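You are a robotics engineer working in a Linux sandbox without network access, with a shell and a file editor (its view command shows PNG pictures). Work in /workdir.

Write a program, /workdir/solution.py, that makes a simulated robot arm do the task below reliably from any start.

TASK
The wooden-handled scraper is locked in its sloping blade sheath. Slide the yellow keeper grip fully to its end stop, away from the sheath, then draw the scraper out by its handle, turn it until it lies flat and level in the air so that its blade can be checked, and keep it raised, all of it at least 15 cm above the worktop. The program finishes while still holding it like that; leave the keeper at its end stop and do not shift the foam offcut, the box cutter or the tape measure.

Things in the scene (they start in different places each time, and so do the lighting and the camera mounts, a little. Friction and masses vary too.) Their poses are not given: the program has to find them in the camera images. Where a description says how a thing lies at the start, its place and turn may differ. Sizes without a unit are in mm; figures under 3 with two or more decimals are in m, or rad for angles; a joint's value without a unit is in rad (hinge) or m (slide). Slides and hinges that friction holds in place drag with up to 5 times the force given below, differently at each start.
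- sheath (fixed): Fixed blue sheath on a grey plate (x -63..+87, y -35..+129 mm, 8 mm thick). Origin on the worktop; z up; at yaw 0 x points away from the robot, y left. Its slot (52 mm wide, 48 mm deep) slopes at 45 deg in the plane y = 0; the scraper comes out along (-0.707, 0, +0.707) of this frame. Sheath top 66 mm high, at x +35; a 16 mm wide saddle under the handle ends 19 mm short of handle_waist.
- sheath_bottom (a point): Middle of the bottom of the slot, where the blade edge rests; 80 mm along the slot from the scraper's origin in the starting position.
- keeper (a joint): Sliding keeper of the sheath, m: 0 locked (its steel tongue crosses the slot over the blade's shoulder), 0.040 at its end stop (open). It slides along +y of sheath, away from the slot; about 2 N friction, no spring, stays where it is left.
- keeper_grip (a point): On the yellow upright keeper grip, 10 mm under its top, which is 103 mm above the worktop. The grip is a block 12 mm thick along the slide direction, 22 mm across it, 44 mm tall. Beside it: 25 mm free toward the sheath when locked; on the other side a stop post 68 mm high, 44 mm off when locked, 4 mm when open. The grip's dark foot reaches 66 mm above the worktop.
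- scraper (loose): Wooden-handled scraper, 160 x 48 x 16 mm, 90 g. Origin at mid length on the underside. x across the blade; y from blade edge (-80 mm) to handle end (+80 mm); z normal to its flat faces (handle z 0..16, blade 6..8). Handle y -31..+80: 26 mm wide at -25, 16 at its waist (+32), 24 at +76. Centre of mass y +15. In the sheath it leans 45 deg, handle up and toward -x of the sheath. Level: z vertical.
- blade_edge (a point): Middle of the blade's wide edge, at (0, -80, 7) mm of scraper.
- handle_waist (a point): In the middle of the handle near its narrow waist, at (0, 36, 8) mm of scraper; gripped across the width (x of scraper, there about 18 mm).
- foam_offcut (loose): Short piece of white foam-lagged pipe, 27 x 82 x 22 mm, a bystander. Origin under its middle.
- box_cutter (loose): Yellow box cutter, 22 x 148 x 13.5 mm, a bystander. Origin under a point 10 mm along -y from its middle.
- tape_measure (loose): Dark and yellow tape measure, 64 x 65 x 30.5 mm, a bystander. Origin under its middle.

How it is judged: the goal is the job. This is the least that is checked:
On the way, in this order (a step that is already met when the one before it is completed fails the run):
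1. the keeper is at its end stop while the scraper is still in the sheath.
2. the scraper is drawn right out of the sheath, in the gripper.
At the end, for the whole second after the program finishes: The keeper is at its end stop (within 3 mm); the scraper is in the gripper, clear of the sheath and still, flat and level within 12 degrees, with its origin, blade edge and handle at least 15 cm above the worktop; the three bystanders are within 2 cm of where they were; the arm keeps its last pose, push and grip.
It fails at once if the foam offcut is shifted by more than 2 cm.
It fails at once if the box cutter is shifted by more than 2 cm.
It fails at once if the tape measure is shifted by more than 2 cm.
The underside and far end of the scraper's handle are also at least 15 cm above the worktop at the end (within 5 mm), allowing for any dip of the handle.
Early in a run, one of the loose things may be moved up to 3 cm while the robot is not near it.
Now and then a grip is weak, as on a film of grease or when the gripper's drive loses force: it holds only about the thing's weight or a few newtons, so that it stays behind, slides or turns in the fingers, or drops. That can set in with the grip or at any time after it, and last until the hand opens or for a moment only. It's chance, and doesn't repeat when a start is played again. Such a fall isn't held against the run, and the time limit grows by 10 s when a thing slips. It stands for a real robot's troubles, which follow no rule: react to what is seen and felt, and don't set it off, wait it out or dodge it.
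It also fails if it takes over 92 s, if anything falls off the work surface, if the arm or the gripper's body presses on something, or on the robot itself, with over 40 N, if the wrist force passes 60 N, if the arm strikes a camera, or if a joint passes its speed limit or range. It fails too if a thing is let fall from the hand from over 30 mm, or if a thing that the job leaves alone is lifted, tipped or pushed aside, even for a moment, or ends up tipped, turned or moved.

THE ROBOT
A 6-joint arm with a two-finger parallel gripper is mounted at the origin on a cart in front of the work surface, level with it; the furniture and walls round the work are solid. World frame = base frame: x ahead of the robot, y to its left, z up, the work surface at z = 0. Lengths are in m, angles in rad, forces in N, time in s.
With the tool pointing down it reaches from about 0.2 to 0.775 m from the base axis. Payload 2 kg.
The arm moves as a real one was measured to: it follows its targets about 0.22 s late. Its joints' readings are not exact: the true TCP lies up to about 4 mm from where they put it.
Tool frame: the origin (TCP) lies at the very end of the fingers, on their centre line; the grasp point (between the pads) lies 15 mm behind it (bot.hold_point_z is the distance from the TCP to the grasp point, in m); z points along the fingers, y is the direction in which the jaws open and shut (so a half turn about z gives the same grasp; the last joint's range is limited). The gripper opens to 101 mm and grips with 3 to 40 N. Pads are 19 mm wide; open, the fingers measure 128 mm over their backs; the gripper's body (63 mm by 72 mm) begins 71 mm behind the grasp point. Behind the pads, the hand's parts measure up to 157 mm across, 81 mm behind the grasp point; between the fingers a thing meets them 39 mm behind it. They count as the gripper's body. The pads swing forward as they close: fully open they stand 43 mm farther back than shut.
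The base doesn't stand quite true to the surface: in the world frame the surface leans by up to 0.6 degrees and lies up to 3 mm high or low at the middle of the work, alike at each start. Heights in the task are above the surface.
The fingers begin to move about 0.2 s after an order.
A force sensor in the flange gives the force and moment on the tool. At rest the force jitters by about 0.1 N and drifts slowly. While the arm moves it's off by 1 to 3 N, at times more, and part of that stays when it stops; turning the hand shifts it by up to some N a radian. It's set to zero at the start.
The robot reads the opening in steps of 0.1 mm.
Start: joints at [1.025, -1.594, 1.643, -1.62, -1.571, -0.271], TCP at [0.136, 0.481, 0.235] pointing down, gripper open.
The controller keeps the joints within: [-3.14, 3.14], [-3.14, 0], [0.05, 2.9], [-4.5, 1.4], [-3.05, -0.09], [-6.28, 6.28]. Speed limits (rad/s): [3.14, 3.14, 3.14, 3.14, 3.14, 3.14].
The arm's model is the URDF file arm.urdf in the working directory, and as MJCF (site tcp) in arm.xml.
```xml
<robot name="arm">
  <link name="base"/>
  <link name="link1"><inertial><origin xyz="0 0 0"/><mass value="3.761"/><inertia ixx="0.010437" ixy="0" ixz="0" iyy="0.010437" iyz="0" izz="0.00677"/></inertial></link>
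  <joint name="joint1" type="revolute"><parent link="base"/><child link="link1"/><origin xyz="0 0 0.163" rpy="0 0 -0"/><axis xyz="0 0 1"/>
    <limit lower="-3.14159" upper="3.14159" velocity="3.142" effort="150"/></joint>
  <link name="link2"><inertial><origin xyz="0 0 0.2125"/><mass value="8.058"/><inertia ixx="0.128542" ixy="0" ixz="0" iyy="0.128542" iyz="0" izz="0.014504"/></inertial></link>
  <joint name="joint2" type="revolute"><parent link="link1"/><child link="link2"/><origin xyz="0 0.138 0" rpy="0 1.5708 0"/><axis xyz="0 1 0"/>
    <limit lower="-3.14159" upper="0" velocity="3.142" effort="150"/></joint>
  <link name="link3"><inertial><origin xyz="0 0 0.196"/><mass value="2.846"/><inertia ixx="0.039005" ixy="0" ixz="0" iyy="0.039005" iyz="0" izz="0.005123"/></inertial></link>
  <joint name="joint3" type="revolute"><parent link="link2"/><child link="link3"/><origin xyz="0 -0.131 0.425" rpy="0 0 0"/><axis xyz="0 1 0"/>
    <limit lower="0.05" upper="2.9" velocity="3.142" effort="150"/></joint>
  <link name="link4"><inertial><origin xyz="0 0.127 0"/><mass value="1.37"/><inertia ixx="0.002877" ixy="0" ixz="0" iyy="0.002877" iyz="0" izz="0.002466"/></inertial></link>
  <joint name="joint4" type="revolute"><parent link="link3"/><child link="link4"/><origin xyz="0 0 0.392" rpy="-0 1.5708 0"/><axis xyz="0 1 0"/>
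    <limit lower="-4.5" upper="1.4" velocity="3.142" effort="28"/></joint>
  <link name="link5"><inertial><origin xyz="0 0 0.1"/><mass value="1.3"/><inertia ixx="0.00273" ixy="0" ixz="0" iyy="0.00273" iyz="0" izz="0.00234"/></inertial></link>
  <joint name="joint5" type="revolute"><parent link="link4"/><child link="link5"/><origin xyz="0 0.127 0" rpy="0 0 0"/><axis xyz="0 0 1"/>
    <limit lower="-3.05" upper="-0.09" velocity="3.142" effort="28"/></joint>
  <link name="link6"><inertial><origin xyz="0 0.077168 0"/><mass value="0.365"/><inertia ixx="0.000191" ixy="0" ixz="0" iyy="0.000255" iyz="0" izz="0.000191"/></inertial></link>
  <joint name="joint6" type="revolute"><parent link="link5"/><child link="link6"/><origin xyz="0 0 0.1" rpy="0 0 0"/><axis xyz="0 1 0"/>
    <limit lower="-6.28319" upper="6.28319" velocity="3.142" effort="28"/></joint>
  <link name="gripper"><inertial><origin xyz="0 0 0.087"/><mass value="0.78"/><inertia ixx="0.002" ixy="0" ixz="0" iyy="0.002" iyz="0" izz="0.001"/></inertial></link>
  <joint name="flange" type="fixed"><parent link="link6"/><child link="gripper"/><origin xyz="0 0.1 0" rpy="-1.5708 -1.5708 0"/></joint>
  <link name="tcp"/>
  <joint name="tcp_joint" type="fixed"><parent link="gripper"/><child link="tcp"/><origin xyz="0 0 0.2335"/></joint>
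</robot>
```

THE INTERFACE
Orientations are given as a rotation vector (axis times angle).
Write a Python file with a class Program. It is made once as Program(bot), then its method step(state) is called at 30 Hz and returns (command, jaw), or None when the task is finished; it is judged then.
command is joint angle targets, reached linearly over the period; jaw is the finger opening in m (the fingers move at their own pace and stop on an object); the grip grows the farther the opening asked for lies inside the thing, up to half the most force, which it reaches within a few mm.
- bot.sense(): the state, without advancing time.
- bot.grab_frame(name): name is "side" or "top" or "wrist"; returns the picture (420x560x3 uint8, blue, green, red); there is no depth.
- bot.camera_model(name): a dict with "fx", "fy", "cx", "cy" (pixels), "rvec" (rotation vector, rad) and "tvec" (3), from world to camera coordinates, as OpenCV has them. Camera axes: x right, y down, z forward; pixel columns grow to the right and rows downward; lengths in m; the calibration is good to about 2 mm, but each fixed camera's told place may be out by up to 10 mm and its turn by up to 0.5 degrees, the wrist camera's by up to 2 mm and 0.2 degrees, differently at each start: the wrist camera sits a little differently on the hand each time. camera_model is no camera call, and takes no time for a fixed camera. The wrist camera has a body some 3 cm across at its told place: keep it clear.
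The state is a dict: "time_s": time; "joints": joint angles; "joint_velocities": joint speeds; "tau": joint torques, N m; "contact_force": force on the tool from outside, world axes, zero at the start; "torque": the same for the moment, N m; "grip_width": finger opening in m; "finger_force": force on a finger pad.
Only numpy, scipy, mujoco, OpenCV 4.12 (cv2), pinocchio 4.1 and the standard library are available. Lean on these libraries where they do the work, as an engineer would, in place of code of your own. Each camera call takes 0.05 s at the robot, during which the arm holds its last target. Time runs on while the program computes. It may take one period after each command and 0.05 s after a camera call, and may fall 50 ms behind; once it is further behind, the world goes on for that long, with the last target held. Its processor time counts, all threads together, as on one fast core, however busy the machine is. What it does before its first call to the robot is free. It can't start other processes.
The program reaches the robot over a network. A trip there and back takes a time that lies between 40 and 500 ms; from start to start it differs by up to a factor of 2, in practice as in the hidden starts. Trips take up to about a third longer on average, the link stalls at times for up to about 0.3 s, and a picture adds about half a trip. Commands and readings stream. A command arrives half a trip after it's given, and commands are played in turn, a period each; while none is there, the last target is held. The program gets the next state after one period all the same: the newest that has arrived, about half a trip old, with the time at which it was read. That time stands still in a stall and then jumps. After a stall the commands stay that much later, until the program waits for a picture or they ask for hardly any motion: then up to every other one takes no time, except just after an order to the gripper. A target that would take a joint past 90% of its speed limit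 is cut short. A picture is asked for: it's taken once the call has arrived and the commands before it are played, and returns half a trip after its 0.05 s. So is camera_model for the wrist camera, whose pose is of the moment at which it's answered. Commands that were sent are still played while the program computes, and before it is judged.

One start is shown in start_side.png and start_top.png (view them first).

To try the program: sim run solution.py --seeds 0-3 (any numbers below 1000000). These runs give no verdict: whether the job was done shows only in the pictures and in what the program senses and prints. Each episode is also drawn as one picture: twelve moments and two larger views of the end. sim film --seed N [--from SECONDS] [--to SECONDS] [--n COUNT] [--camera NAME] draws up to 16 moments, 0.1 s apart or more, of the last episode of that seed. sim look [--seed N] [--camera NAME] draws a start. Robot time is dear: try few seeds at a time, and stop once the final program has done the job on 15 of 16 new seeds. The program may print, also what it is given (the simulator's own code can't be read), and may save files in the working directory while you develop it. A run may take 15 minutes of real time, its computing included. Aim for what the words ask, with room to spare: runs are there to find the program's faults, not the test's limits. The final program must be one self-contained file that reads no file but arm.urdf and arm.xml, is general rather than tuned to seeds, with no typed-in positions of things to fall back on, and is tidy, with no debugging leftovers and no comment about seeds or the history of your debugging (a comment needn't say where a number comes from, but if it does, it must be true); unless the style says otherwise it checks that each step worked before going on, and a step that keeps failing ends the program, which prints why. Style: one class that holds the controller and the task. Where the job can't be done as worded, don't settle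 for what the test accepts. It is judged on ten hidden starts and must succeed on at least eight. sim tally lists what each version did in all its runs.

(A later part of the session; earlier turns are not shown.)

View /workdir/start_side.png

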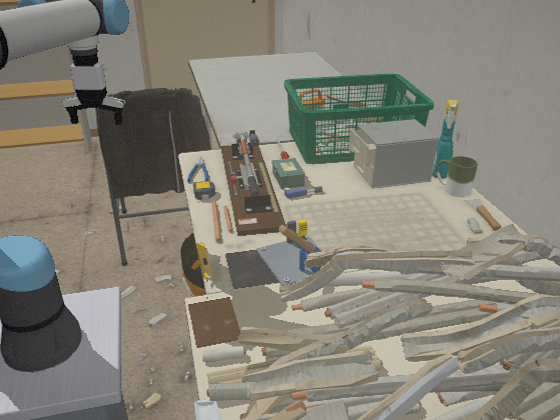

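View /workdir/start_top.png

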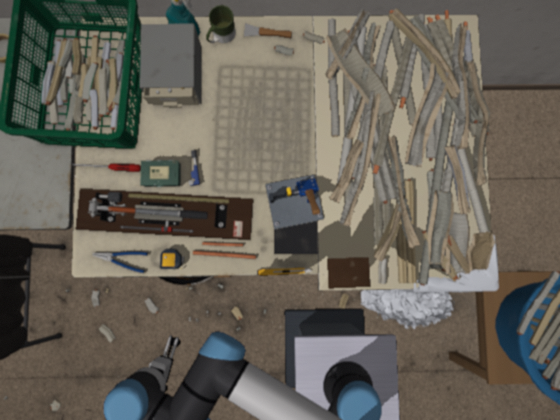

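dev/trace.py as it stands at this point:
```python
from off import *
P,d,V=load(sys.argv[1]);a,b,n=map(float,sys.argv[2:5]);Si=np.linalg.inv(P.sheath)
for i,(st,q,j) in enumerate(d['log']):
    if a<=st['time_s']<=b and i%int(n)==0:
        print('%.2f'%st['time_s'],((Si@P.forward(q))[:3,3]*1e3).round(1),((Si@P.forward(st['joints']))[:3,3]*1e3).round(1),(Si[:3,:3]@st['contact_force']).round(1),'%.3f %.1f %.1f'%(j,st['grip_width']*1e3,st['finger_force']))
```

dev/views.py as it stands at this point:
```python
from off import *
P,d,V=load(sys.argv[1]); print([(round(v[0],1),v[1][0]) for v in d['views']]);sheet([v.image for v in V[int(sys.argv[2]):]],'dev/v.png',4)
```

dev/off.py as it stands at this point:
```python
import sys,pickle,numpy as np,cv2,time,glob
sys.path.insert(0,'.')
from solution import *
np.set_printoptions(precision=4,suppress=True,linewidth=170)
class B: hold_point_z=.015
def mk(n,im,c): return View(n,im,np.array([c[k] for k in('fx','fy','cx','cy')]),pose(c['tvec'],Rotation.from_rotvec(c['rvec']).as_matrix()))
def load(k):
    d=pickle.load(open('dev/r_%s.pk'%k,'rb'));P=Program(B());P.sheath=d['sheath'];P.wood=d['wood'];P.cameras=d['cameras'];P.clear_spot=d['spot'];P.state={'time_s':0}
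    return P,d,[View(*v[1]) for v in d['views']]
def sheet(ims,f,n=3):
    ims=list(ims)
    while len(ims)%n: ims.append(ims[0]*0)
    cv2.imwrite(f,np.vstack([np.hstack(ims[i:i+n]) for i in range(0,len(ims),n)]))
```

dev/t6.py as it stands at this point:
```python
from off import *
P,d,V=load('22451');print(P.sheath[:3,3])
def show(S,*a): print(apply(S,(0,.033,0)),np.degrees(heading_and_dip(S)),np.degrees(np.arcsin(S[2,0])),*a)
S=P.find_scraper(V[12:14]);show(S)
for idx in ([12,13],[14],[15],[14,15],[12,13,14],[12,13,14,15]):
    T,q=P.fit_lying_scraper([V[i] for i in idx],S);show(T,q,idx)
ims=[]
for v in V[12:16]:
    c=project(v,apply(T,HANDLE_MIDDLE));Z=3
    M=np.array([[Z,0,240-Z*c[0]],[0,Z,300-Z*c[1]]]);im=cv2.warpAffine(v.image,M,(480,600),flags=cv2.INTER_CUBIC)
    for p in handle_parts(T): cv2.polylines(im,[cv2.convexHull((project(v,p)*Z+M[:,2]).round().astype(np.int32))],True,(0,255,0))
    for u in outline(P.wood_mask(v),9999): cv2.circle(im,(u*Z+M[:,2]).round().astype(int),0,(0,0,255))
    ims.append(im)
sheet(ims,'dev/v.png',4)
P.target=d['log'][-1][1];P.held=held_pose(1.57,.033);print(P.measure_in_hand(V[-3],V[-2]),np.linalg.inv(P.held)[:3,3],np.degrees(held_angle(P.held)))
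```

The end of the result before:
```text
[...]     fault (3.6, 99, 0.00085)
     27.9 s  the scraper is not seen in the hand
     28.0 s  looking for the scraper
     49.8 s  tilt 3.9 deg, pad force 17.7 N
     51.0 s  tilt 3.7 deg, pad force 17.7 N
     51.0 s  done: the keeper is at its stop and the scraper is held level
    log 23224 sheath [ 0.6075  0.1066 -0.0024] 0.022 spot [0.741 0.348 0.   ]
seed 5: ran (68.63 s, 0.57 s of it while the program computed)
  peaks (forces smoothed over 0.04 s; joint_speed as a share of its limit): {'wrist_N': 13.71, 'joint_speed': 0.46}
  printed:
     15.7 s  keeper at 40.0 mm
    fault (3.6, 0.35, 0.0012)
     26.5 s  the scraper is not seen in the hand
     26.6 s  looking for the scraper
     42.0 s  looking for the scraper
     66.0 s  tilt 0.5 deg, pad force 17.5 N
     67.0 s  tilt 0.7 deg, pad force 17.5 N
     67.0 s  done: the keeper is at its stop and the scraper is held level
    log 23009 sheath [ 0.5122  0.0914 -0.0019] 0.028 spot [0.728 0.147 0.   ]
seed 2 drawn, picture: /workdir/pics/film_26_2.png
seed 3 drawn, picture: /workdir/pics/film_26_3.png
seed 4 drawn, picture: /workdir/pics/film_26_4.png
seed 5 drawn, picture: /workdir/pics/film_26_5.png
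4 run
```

```bash
cd /workdir; python dev/trace.py 23901 27 32 5;python dev/trace.py 23901 44 51 6; python dev/views.py 23901 7; cp dev/v.png dev/v4.png; echo; python dev/trace.py 23009 23 27 5; python dev/trace.py 23009 37 44 6; python dev/views.py 23009 7
```

View /workdir/dev/v4.png

View /workdir/dev/v.png

```text
27.02 [-67.2  -0.  206. ] [-44.   -0.  136.2] [-1.  -1.4 -2.1] 0.000 17.7 20.8
27.18 [-67.2  -0.  241.4] [-54.4  -0.  146.7] [-1.7 -1.1 -1.3] 0.000 17.7 20.7
27.32 [-60.    1.2 242.6] [-61.9   0.  154.4] [-1.8 -1.1 -1.1] 0.000 17.7 20.8
27.48 [-32.2   5.7 242.6] [-65.9   0.  164.4] [-1.4 -1.8 -2.7] 0.000 17.7 20.8
27.68 [ 11.4  12.8 242.6] [-66.2   0.  200.7] [-1.1 -1.6 -1.6] 0.000 17.7 20.7
27.82 [ 62.7  21.2 242.6] [-66.    0.1 228. ] [-2.5 -2.1 -0.7] 0.000 17.7 20.8
28.02 [112.   29.2 242.6] [-58.6   1.3 239.7] [-2.4 -1.  -1.1] 0.000 17.7 20.8
28.19 [150.2  35.4 242.6] [-35.1   5.1 241.2] [-2.7 -1.5 -0.7] 0.000 17.7 20.8
28.36 [170.   38.7 242.6] [  4.   11.3 240.9] [-2.3 -2.   0.2] 0.000 17.7 20.8
28.52 [171.8  39.  242.6] [ 49.7  18.7 240.4] [-1.4 -1.  -0.9] 0.000 17.7 20.8
28.69 [171.8  39.  242.6] [100.5  27.  240.4] [-1.3 -1.3 -1.1] 0.000 17.7 20.8
28.85 [171.8  39.  242.6] [137.7  33.2 240.8] [-1.7 -0.8 -0.8] 0.000 17.7 20.8
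29.01 [171.8  39.  242.6] [160.3  37.  241.4] [-1.7 -1.5 -1.4] 0.000 17.7 20.8
29.18 [171.8  39.  242.6] [169.1  38.5 242. ] [-2.3 -1.6 -0.8] 0.000 18.7 4.6
29.36 [171.8  39.  242.6] [171.1  38.9 242.3] [-2.7 -1.2 -1.4] 0.000 18.7 4.7
29.50 [171.8  39.  242.6] [171.6  38.9 242.5] [-2.7 -1.4  0.1] 0.000 18.5 0.0
31.27 [171.8  39.  242.6] [171.8  39.  242.6] [-2.7 -1.7 -0.1] 0.000 18.5 0.0
31.42 [171.8  39.  242.6] [171.8  39.  242.6] [-2.9 -1.5 -0.2] 0.042 18.5 0.0
31.61 [171.8  39.  242.6] [171.8  39.  242.6] [-2.9 -1.6 -0.3] 0.042 18.5 0.0
31.77 [171.8  39.  242.6] [171.8  39.  242.6] [-2.7 -1.5 -0.4] 0.042 18.5 0.0
31.94 [171.8  39.  242.6] [171.8  39.  242.6] [-2.9 -1.5 -0. ] 0.042 20.5 0.0
44.17 [211.1  -2.2  47.8] [211.3  -2.2  82.1] [-0.3  2.3 -0.9] 0.042 42.0 0.0
44.38 [211.1  -2.2  45.8] [211.2  -2.2  67.4] [-1.2  2.3  0.7] 0.042 42.0 0.0
44.59 [211.1  -2.2  43.1] [211.1  -2.2  53.8] [-0.7  2.6  0.2] 0.042 42.0 0.0
44.77 [211.1  -2.2  40. ] [211.1  -2.2  49.6] [-0.7  2.   0.6] 0.042 42.0 0.0
44.99 [211.1  -2.2  36.9] [211.1  -2.2  47.3] [-1.2  1.6  0.4] 0.042 42.0 0.0
45.18 [211.1  -2.2  34.2] [211.1  -2.2  45.1] [-0.9  2.   0.3] 0.042 42.0 0.0
45.38 [211.1  -2.2  32.2] [211.1  -2.2  42.5] [-0.9  2.3 -0. ] 0.042 42.0 0.0
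45.49 [211.1  -2.2  31.1] [211.1  -2.2  40.7] [-1.1  2.  -0.1] 0.042 42.0 0.0
45.78 [211.1  -2.2  31. ] [211.1  -2.2  36.3] [-0.9  1.8  0.3] 0.042 42.0 0.0
45.98 [211.1  -2.2  31. ] [211.1  -2.2  33.9] [-0.9  1.9  0.2] 0.042 42.0 0.0
46.17 [211.1  -2.2  31. ] [211.1  -2.2  32.1] [-0.8  1.9  0.4] 0.042 42.0 0.0
46.38 [211.1  -2.2  31. ] [211.1  -2.2  31.2] [-0.6  2.2  0.3] 0.000 42.0 0.0
46.58 [211.1  -2.2  31. ] [211.1  -2.2  31. ] [-0.5  2.1  0.1] 0.000 42.0 0.0
46.79 [211.1  -2.2  31. ] [211.1  -2.2  31. ] [-0.6  2.2  0.2] 0.000 42.0 0.0
46.99 [211.1  -2.2  31. ] [211.1  -2.2  31. ] [-0.6  2.3  0.1] 0.000 41.6 0.0
47.17 [211.1  -2.2  31. ] [211.1  -2.2  31. ] [-0.6  2.3 -0.2] 0.000 19.0 0.0
47.33 [211.1  -2.2  31. ] [211.2  -2.2  31.3] [-0.9  2.4  2.2] 0.000 14.6 14.3
47.58 [211.1  -2.2  31. ] [211.2  -2.2  31.3] [-1.   2.4  2.1] 0.000 14.6 14.3
47.79 [211.1  -2.2  31. ] [211.2  -2.2  31.3] [-0.9  2.2  2.1] 0.000 14.6 14.3
47.97 [211.1  -2.2  31. ] [211.2  -2.2  31.3] [-0.8  2.4  2.1] 0.000 14.6 14.3
48.18 [211.1  -2.2  31. ] [211.2  -2.2  31.3] [-0.7  2.3  2.3] 0.000 14.6 14.3
48.35 [211.1  -2.2  31. ] [211.2  -2.2  31.3] [-0.8  2.2  2.1] 0.000 14.6 14.3
48.57 [211.1  -2.2  31.3] [211.2  -2.2  31.3] [-0.8  2.3  2.3] 0.000 14.6 14.3
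48.77 [211.1  -2.2  44.4] [211.2  -2.2  31.3] [-0.9  2.3  2.1] 0.000 14.6 14.3
48.96 [211.1  -2.2  59.7] [211.2  -2.2  31.3] [-1.   2.4  2.2] 0.000 14.6 14.3
49.17 [210.1  -2.4  68.8] [211.1  -2.2  31.5] [-0.3  2.2 -0.7] 0.000 14.5 13.7
49.38 [208.   -2.8  84.3] [211.1  -2.1  39.6] [-0.8  1.5 -1.3] 0.042 0.0 0.0
49.58 [208.   -2.8  84.3] [211.2  -2.2  53.4] [-0.5  2.2  0.2] 0.042 -0.0 0.0
49.77 [208.   -2.8  84.3] [210.5  -2.3  63.2] [-0.7  2.7 -1.3] 0.042 -0.0 0.0
49.99 [208.   -2.8  84.3] [208.8  -2.6  79.6] [-0.9  1.7  0.5] 0.042 2.1 0.0
50.18 [208.   -2.8  84.3] [208.2  -2.8  83.4] [-0.9  2.1 -0.3] 0.042 26.1 0.0
50.38 [208.   -2.8  85.2] [208.1  -2.8  84.2] [-1.   2.5 -0.2] 0.042 42.0 0.0
50.59 [208.   -2.8 115.8] [208.   -2.8  84.3] [-0.7  2.5 -0.2] 0.042 42.0 0.0
50.78 [207.8  -2.8 135.1] [208.   -2.8  84.3] [-0.8  2.3 -0.1] 0.042 42.0 0.0
50.98 [200.2  -4.3 169.9] [207.9  -2.8  85.1] [-0.9  2.3 -0.7] 0.042 42.0 0.0
[(0.0, 'top'), (0.0, 'side'), (4.2, 'wrist'), (6.6, 'wrist'), (18.5, 'wrist'), (23.4, 'wrist'), (25.5, 'wrist'), (29.6, 'wrist'), (29.6, 'side'), (34.4, 'wrist'), (36.8, 'wrist'), (41.7, 'wrist'), (55.5, 'wrist'), (57.9, 'wrist'), (62.8, 'wrist'), (74.2, 'wrist'), (74.2, 'side'), (75.6, 'wrist'), (75.6, 'side')]

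23.16 [-66.7   0.1 241.9] [-64.2   0.  157.3] [ 4.5 -1.5 -3. ] 0.000 17.4 17.6
23.30 [-52.    3.  241.9] [-66.3   0.  172.3] [ 3.6 -1.4 -3.9] 0.000 17.4 17.6
23.47 [-18.7   9.7 241.9] [-66.1  -0.1 207.7] [ 5.5 -1.  -1.4] 0.000 17.4 17.6
23.66 [ 27.7  19.  241.9] [-64.8   0.3 234. ] [ 4.2 -1.7 -2.3] 0.000 17.4 17.6
23.82 [ 79.2  29.3 241.9] [-52.2   2.9 239.8] [ 4.3 -1.7 -2.6] 0.000 17.4 17.6
23.99 [127.3  38.9 241.9] [-23.3   8.5 240.6] [ 3.7 -1.6 -0.9] 0.000 17.4 17.6
24.14 [163.8  46.2 241.9] [ 14.4  15.8 240.2] [ 3.6 -2.6 -1.4] 0.000 17.4 17.6
24.32 [182.5  49.9 241.9] [ 65.8  25.8 239.8] [ 2.3 -0.6 -0.7] 0.000 17.4 17.6
24.48 [184.2  50.3 241.9] [113.5  35.3 239.9] [ 1.6 -1.7 -1.1] 0.000 17.4 17.6
24.65 [184.2  50.3 241.9] [151.6  43.2 240.4] [ 2.3 -1.1 -0.9] 0.000 17.4 17.6
24.82 [184.2  50.3 241.9] [174.   48.  241.1] [ 1.6 -2.  -0.4] 0.000 17.4 17.6
24.99 [184.2  50.3 241.9] [181.8  49.7 241.5] [ 0.6 -1.6 -0.3] 0.000 18.6 1.1
25.15 [184.2  50.3 241.9] [183.6  50.1 241.7] [ 0.9 -2.   0.2] 0.000 18.6 0.1
25.31 [184.2  50.3 241.9] [184.1  50.2 241.9] [ 0.6 -1.8  0.2] 0.000 14.6 0.0
26.51 [184.2  50.3 241.9] [184.2  50.3 241.9] [ 0.2 -1.7  0.4] 0.000 -0.0 0.0
26.67 [184.2  50.3 241.9] [184.2  50.2 241.9] [ 0.6 -1.6  0.3] 0.042 -0.0 0.0
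26.84 [184.2  50.3 241.9] [184.2  50.3 241.9] [ 0.6 -1.7  0.4] 0.042 -0.0 0.0
37.11 [153.   44.9 127.7] [153.6  44.2 148.2] [-1.7 -3.4  0.5] 0.042 42.0 0.0
37.19 [152.9  44.9 111. ] [153.6  44.3 146. ] [-1.6 -4.2  1. ] 0.042 42.0 0.0
37.50 [153.   44.9  84. ] [153.   44.8 132.5] [-0.9 -4.6  0.4] 0.042 42.0 0.0
37.69 [152.9  44.9  56.9] [153.   44.9 130. ] [-1.2 -4.3  0.6] 0.042 42.0 0.0
37.91 [153.   44.9  40.2] [153.1  44.9 121.2] [-1.6 -3.9  1.3] 0.042 42.0 0.0
38.08 [153.   44.9  37.8] [153.2  44.9 103.8] [-1.8 -3.7  0.2] 0.042 42.0 0.0
38.30 [153.   44.9  36.8] [153.2  44.9  75.3] [-1.  -4.3 -0.3] 0.042 42.0 0.0
38.48 [153.   44.9  34.8] [153.1  44.9  53.9] [-1.2 -4.6  0.4] 0.042 42.0 0.0
38.71 [153.   44.9  32.1] [152.9  44.9  40.7] [-1.6 -3.9 -0.1] 0.042 42.0 0.0
38.91 [153.   44.9  29. ] [153.   44.9  37.5] [-1.6 -4.2  0.8] 0.042 42.0 0.0
39.09 [153.   44.9  25.9] [153.   44.9  35.6] [-1.1 -4.   0.5] 0.042 42.0 0.0
39.28 [153.   44.9  23.2] [153.   44.9  33.2] [-1.3 -4.6  0.4] 0.042 42.0 0.0
39.51 [153.   44.9  21.2] [153.   44.9  30. ] [-1.3 -4.   0.3] 0.042 42.0 0.0
39.70 [153.   44.9  20.1] [153.   44.9  27. ] [-1.6 -3.9  0.7] 0.042 42.0 0.0
39.90 [153.   44.9  20. ] [153.   44.9  24.2] [-1.6 -3.9  0.8] 0.042 42.0 0.0
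40.11 [153.   44.9  20. ] [153.   44.9  21.9] [-1.2 -4.3  0.5] 0.042 42.0 0.0
40.30 [153.   44.9  20. ] [152.9  44.9  20.6] [-1.8 -4.   0.6] 0.042 42.0 0.0
40.50 [153.   44.9  20. ] [152.9  44.9  20.1] [-1.4 -4.3  1. ] 0.000 42.0 0.0
40.67 [153.   44.9  20. ] [153.   44.9  20. ] [-1.5 -4.2  0.8] 0.000 42.0 0.0
40.90 [153.   44.9  20. ] [153.   44.9  20. ] [-1.6 -4.1  1. ] 0.000 42.0 0.0
41.09 [153.   44.9  20. ] [153.   44.9  20. ] [-1.7 -4.3  1.2] 0.000 19.0 0.4
41.28 [153.   44.9  25. ] [153.   45.   20.2] [-0.7 -4.7  1.2] 0.000 17.1 12.8
41.51 [152.9  44.9  42.5] [153.  45.  20.] [-1.1 -4.   1.3] 0.000 17.8 2.7
41.70 [153.   44.9  50.5] [152.8  45.   21.1] [-1.8 -4.2  0. ] 0.000 17.8 2.5
41.88 [153.   44.9  73.1] [152.9  44.9  29.8] [-1.6 -3.9 -0.5] 0.000 17.1 2.4
42.10 [153.   44.9  79.8] [153.1  44.9  44.8] [-2.  -4.2  0.1] 0.042 -0.0 0.0
42.31 [153.   44.9  79.8] [152.9  44.9  58.3] [-2.  -4.3 -1.3] 0.042 -0.0 0.0
42.50 [153.   44.9  79.8] [153.2  44.9  74.7] [-1.8 -4.3 -0.3] 0.042 4.0 0.0
42.69 [153.   44.9  79.8] [153.   44.9  78.9] [-2.  -3.8  0. ] 0.042 28.3 0.0
42.88 [153.   44.9  83.2] [153.   44.9  79.7] [-1.8 -3.9 -0.6] 0.042 42.0 0.0
43.10 [153.   44.9 117.3] [153.   44.9  79.8] [-1.7 -3.9 -0.5] 0.042 42.0 0.0
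43.31 [152.9  44.9 133.2] [152.8  44.9  80.7] [-1.4 -4.4 -1.4] 0.042 42.0 0.0
43.49 [153.   44.9 176.1] [152.9  44.9  96.5] [-1.6 -3.9 -0.5] 0.042 42.0 0.0
43.70 [153.   44.9 228.8] [153.3  44.9 121.5] [-1.2 -4.5 -0.1] 0.042 42.0 0.0
43.89 [152.7  44.8 242. ] [153.1  44.9 144.4] [-1.3 -3.3 -1.1] 0.100 42.0 0.0
[(0.0, 'top'), (0.0, 'side'), (3.4, 'wrist'), (5.4, 'wrist'), (15.7, 'wrist'), (19.9, 'wrist'), (21.6, 'wrist'), (25.4, 'wrist'), (25.4, 'side'), (29.5, 'wrist'), (31.5, 'wrist'), (36.1, 'wrist'), (47.8, 'wrist'), (49.8, 'wrist'), (54.4, 'wrist'), (65.0, 'wrist'), (65.0, 'side'), (66.0, 'wrist'), (66.0, 'side')]
```

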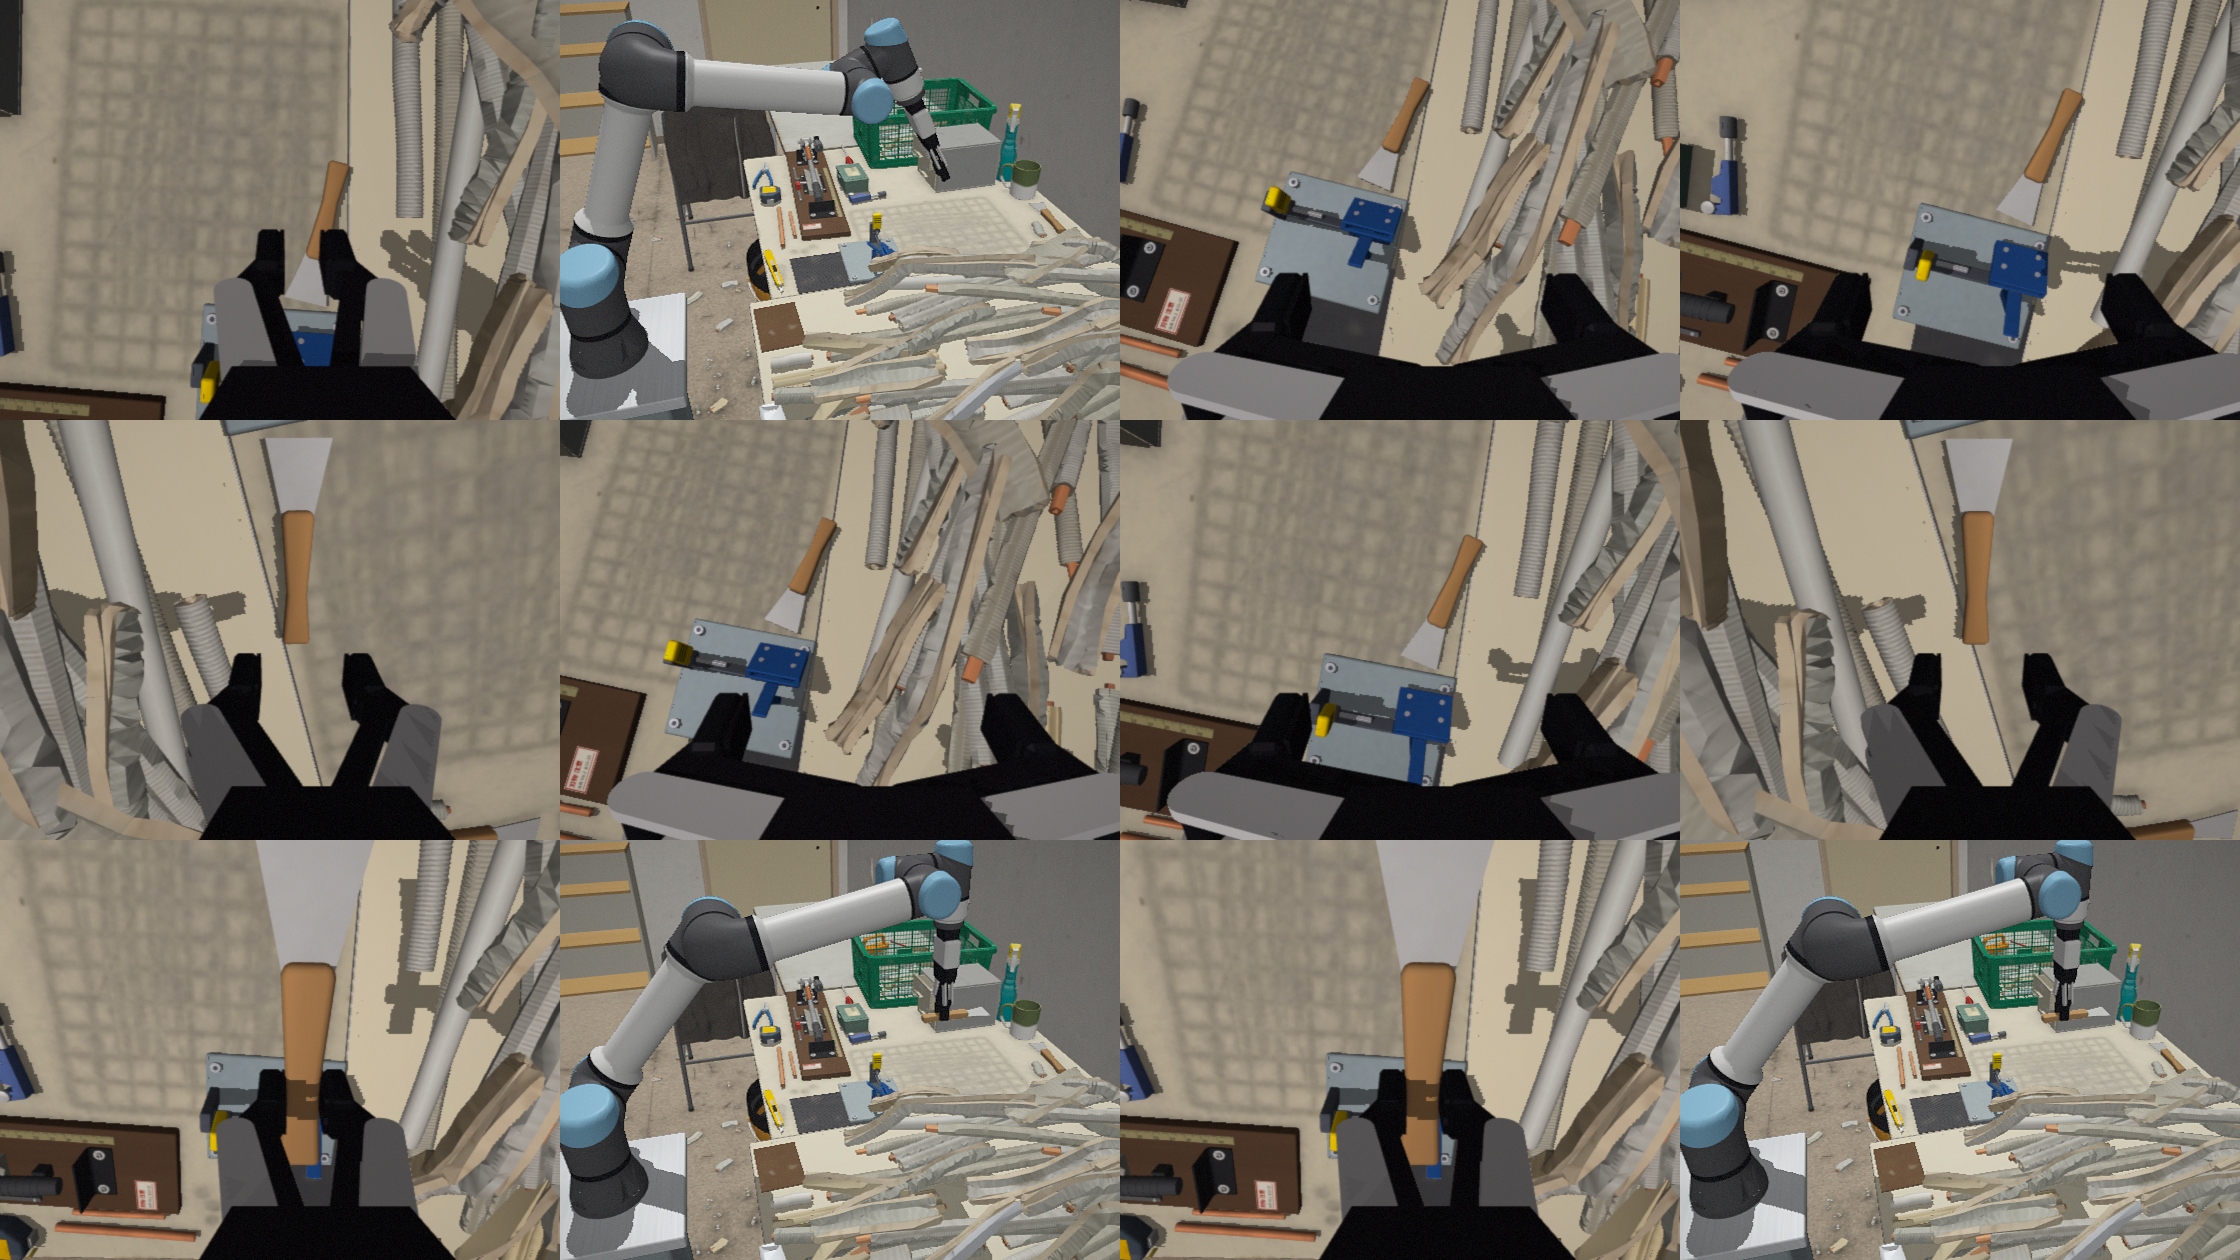

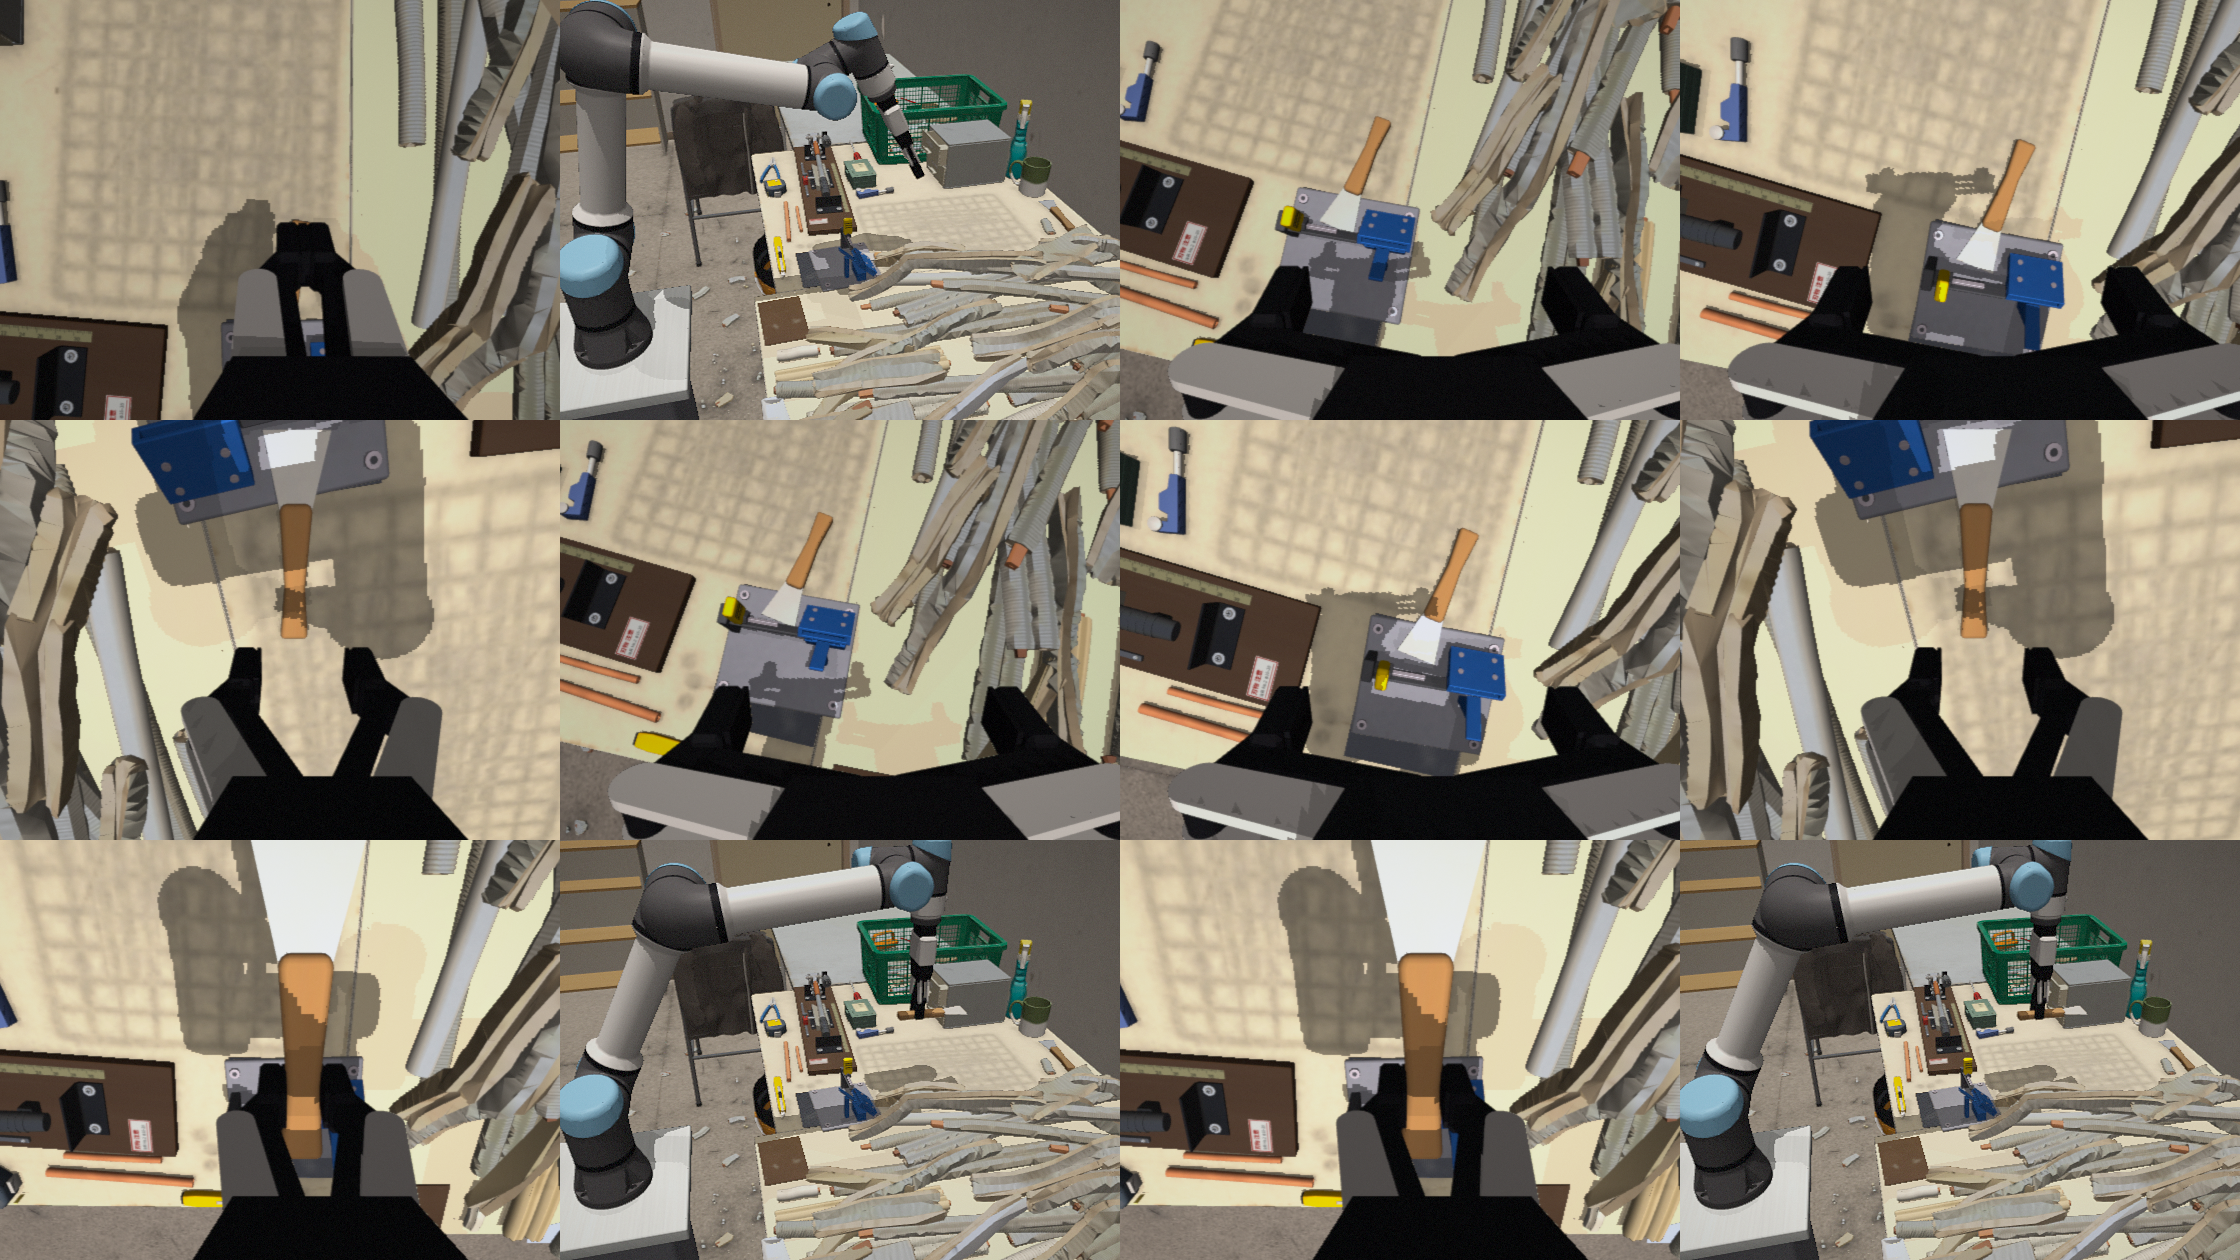

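```bash
cd /workdir; cat > dev/t6.py <<'E'
from off import *
def show(S,*a): print(apply(S,(0,.033,0)),np.degrees(heading_and_dip(S)),np.degrees(np.arcsin(S[2,0])).round(1),*a)
for k,starts in (('23901',(9,12)),('23009',(9,12)),('22451',(9,)),('23224',(9,))):
  P,d,V=load(k);print(k,P.sheath[:3,3])
  for i in starts:
    S=P.find_scraper(V[i:i+2]);show(S)
    for idx in ([i+2],[i,i+1,i+2]):
        T,q=P.fit_lying_scraper([V[i] for i in idx],S);show(T,q,idx)
E
python dev/t6.py
```

```text
23901 [ 0.598   0.1174 -0.0026]
[ 0.8071  0.098  -0.0009] [165.9942  -1.9966] 0.0
[0.8081 0.1009 0.0063] [166.6442  -7.6045] -0.1 0.8550448735382105 [11]
[0.8064 0.1008 0.0096] [166.1572  -6.262 ] -0.0 0.7480880759783733 [9, 10, 11]
[ 0.8058  0.0927 -0.0004] [163.6525  -1.3827] -0.0
[0.8064 0.0953 0.0087] [164.2253  -7.5137] -0.0 0.8461745689655172 [14]
[0.8067 0.0929 0.0012] [163.6891   1.1314] -0.0 0.7794643061488015 [12, 13, 14]
23009 [ 0.5122  0.0914 -0.0019]
[ 0.6641  0.1398 -0.001 ] [169.7682  -1.0863] -0.0
[0.6594 0.142  0.0067] [170.3633  -7.5169] -0.0 0.8376796168174561 [11]
[ 0.6634  0.1406 -0.0002] [169.4036  -1.5318] 0.0 0.8156529412948679 [9, 10, 11]
[ 0.6685  0.1386 -0.001 ] [169.2838  -1.0912] 0.0
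[0.664  0.141  0.0044] [169.7963  -7.5064] -0.0 0.8423605497170574 [14]
[0.6675 0.1396 0.0002] [168.8735  -1.2792] 0.0 0.809070678917024 [12, 13, 14]
22451 [ 0.4979  0.0836 -0.0029]
[0.6858 0.147  0.0001] [-166.9249   -4.0575] 0.0
[0.6836 0.1469 0.0086] [-166.575    -8.4441] -0.0 0.8685698895771613 [11]
[0.6856 0.1473 0.0013] [-166.8674   -4.5757] -0.0 0.8605675225370198 [9, 10, 11]
23224 [ 0.6075  0.1066 -0.0024]
[ 0.7759  0.3552 -0.0019] [-171.9364   -2.7284] 0.0
[0.7737 0.3552 0.003 ] [-171.6446   -4.7369] -0.0 0.8726470588235294 [11]
[ 0.7758  0.3554 -0.0008] [-171.8985   -3.6705] -0.0 0.8379172197792221 [9, 10, 11]
```

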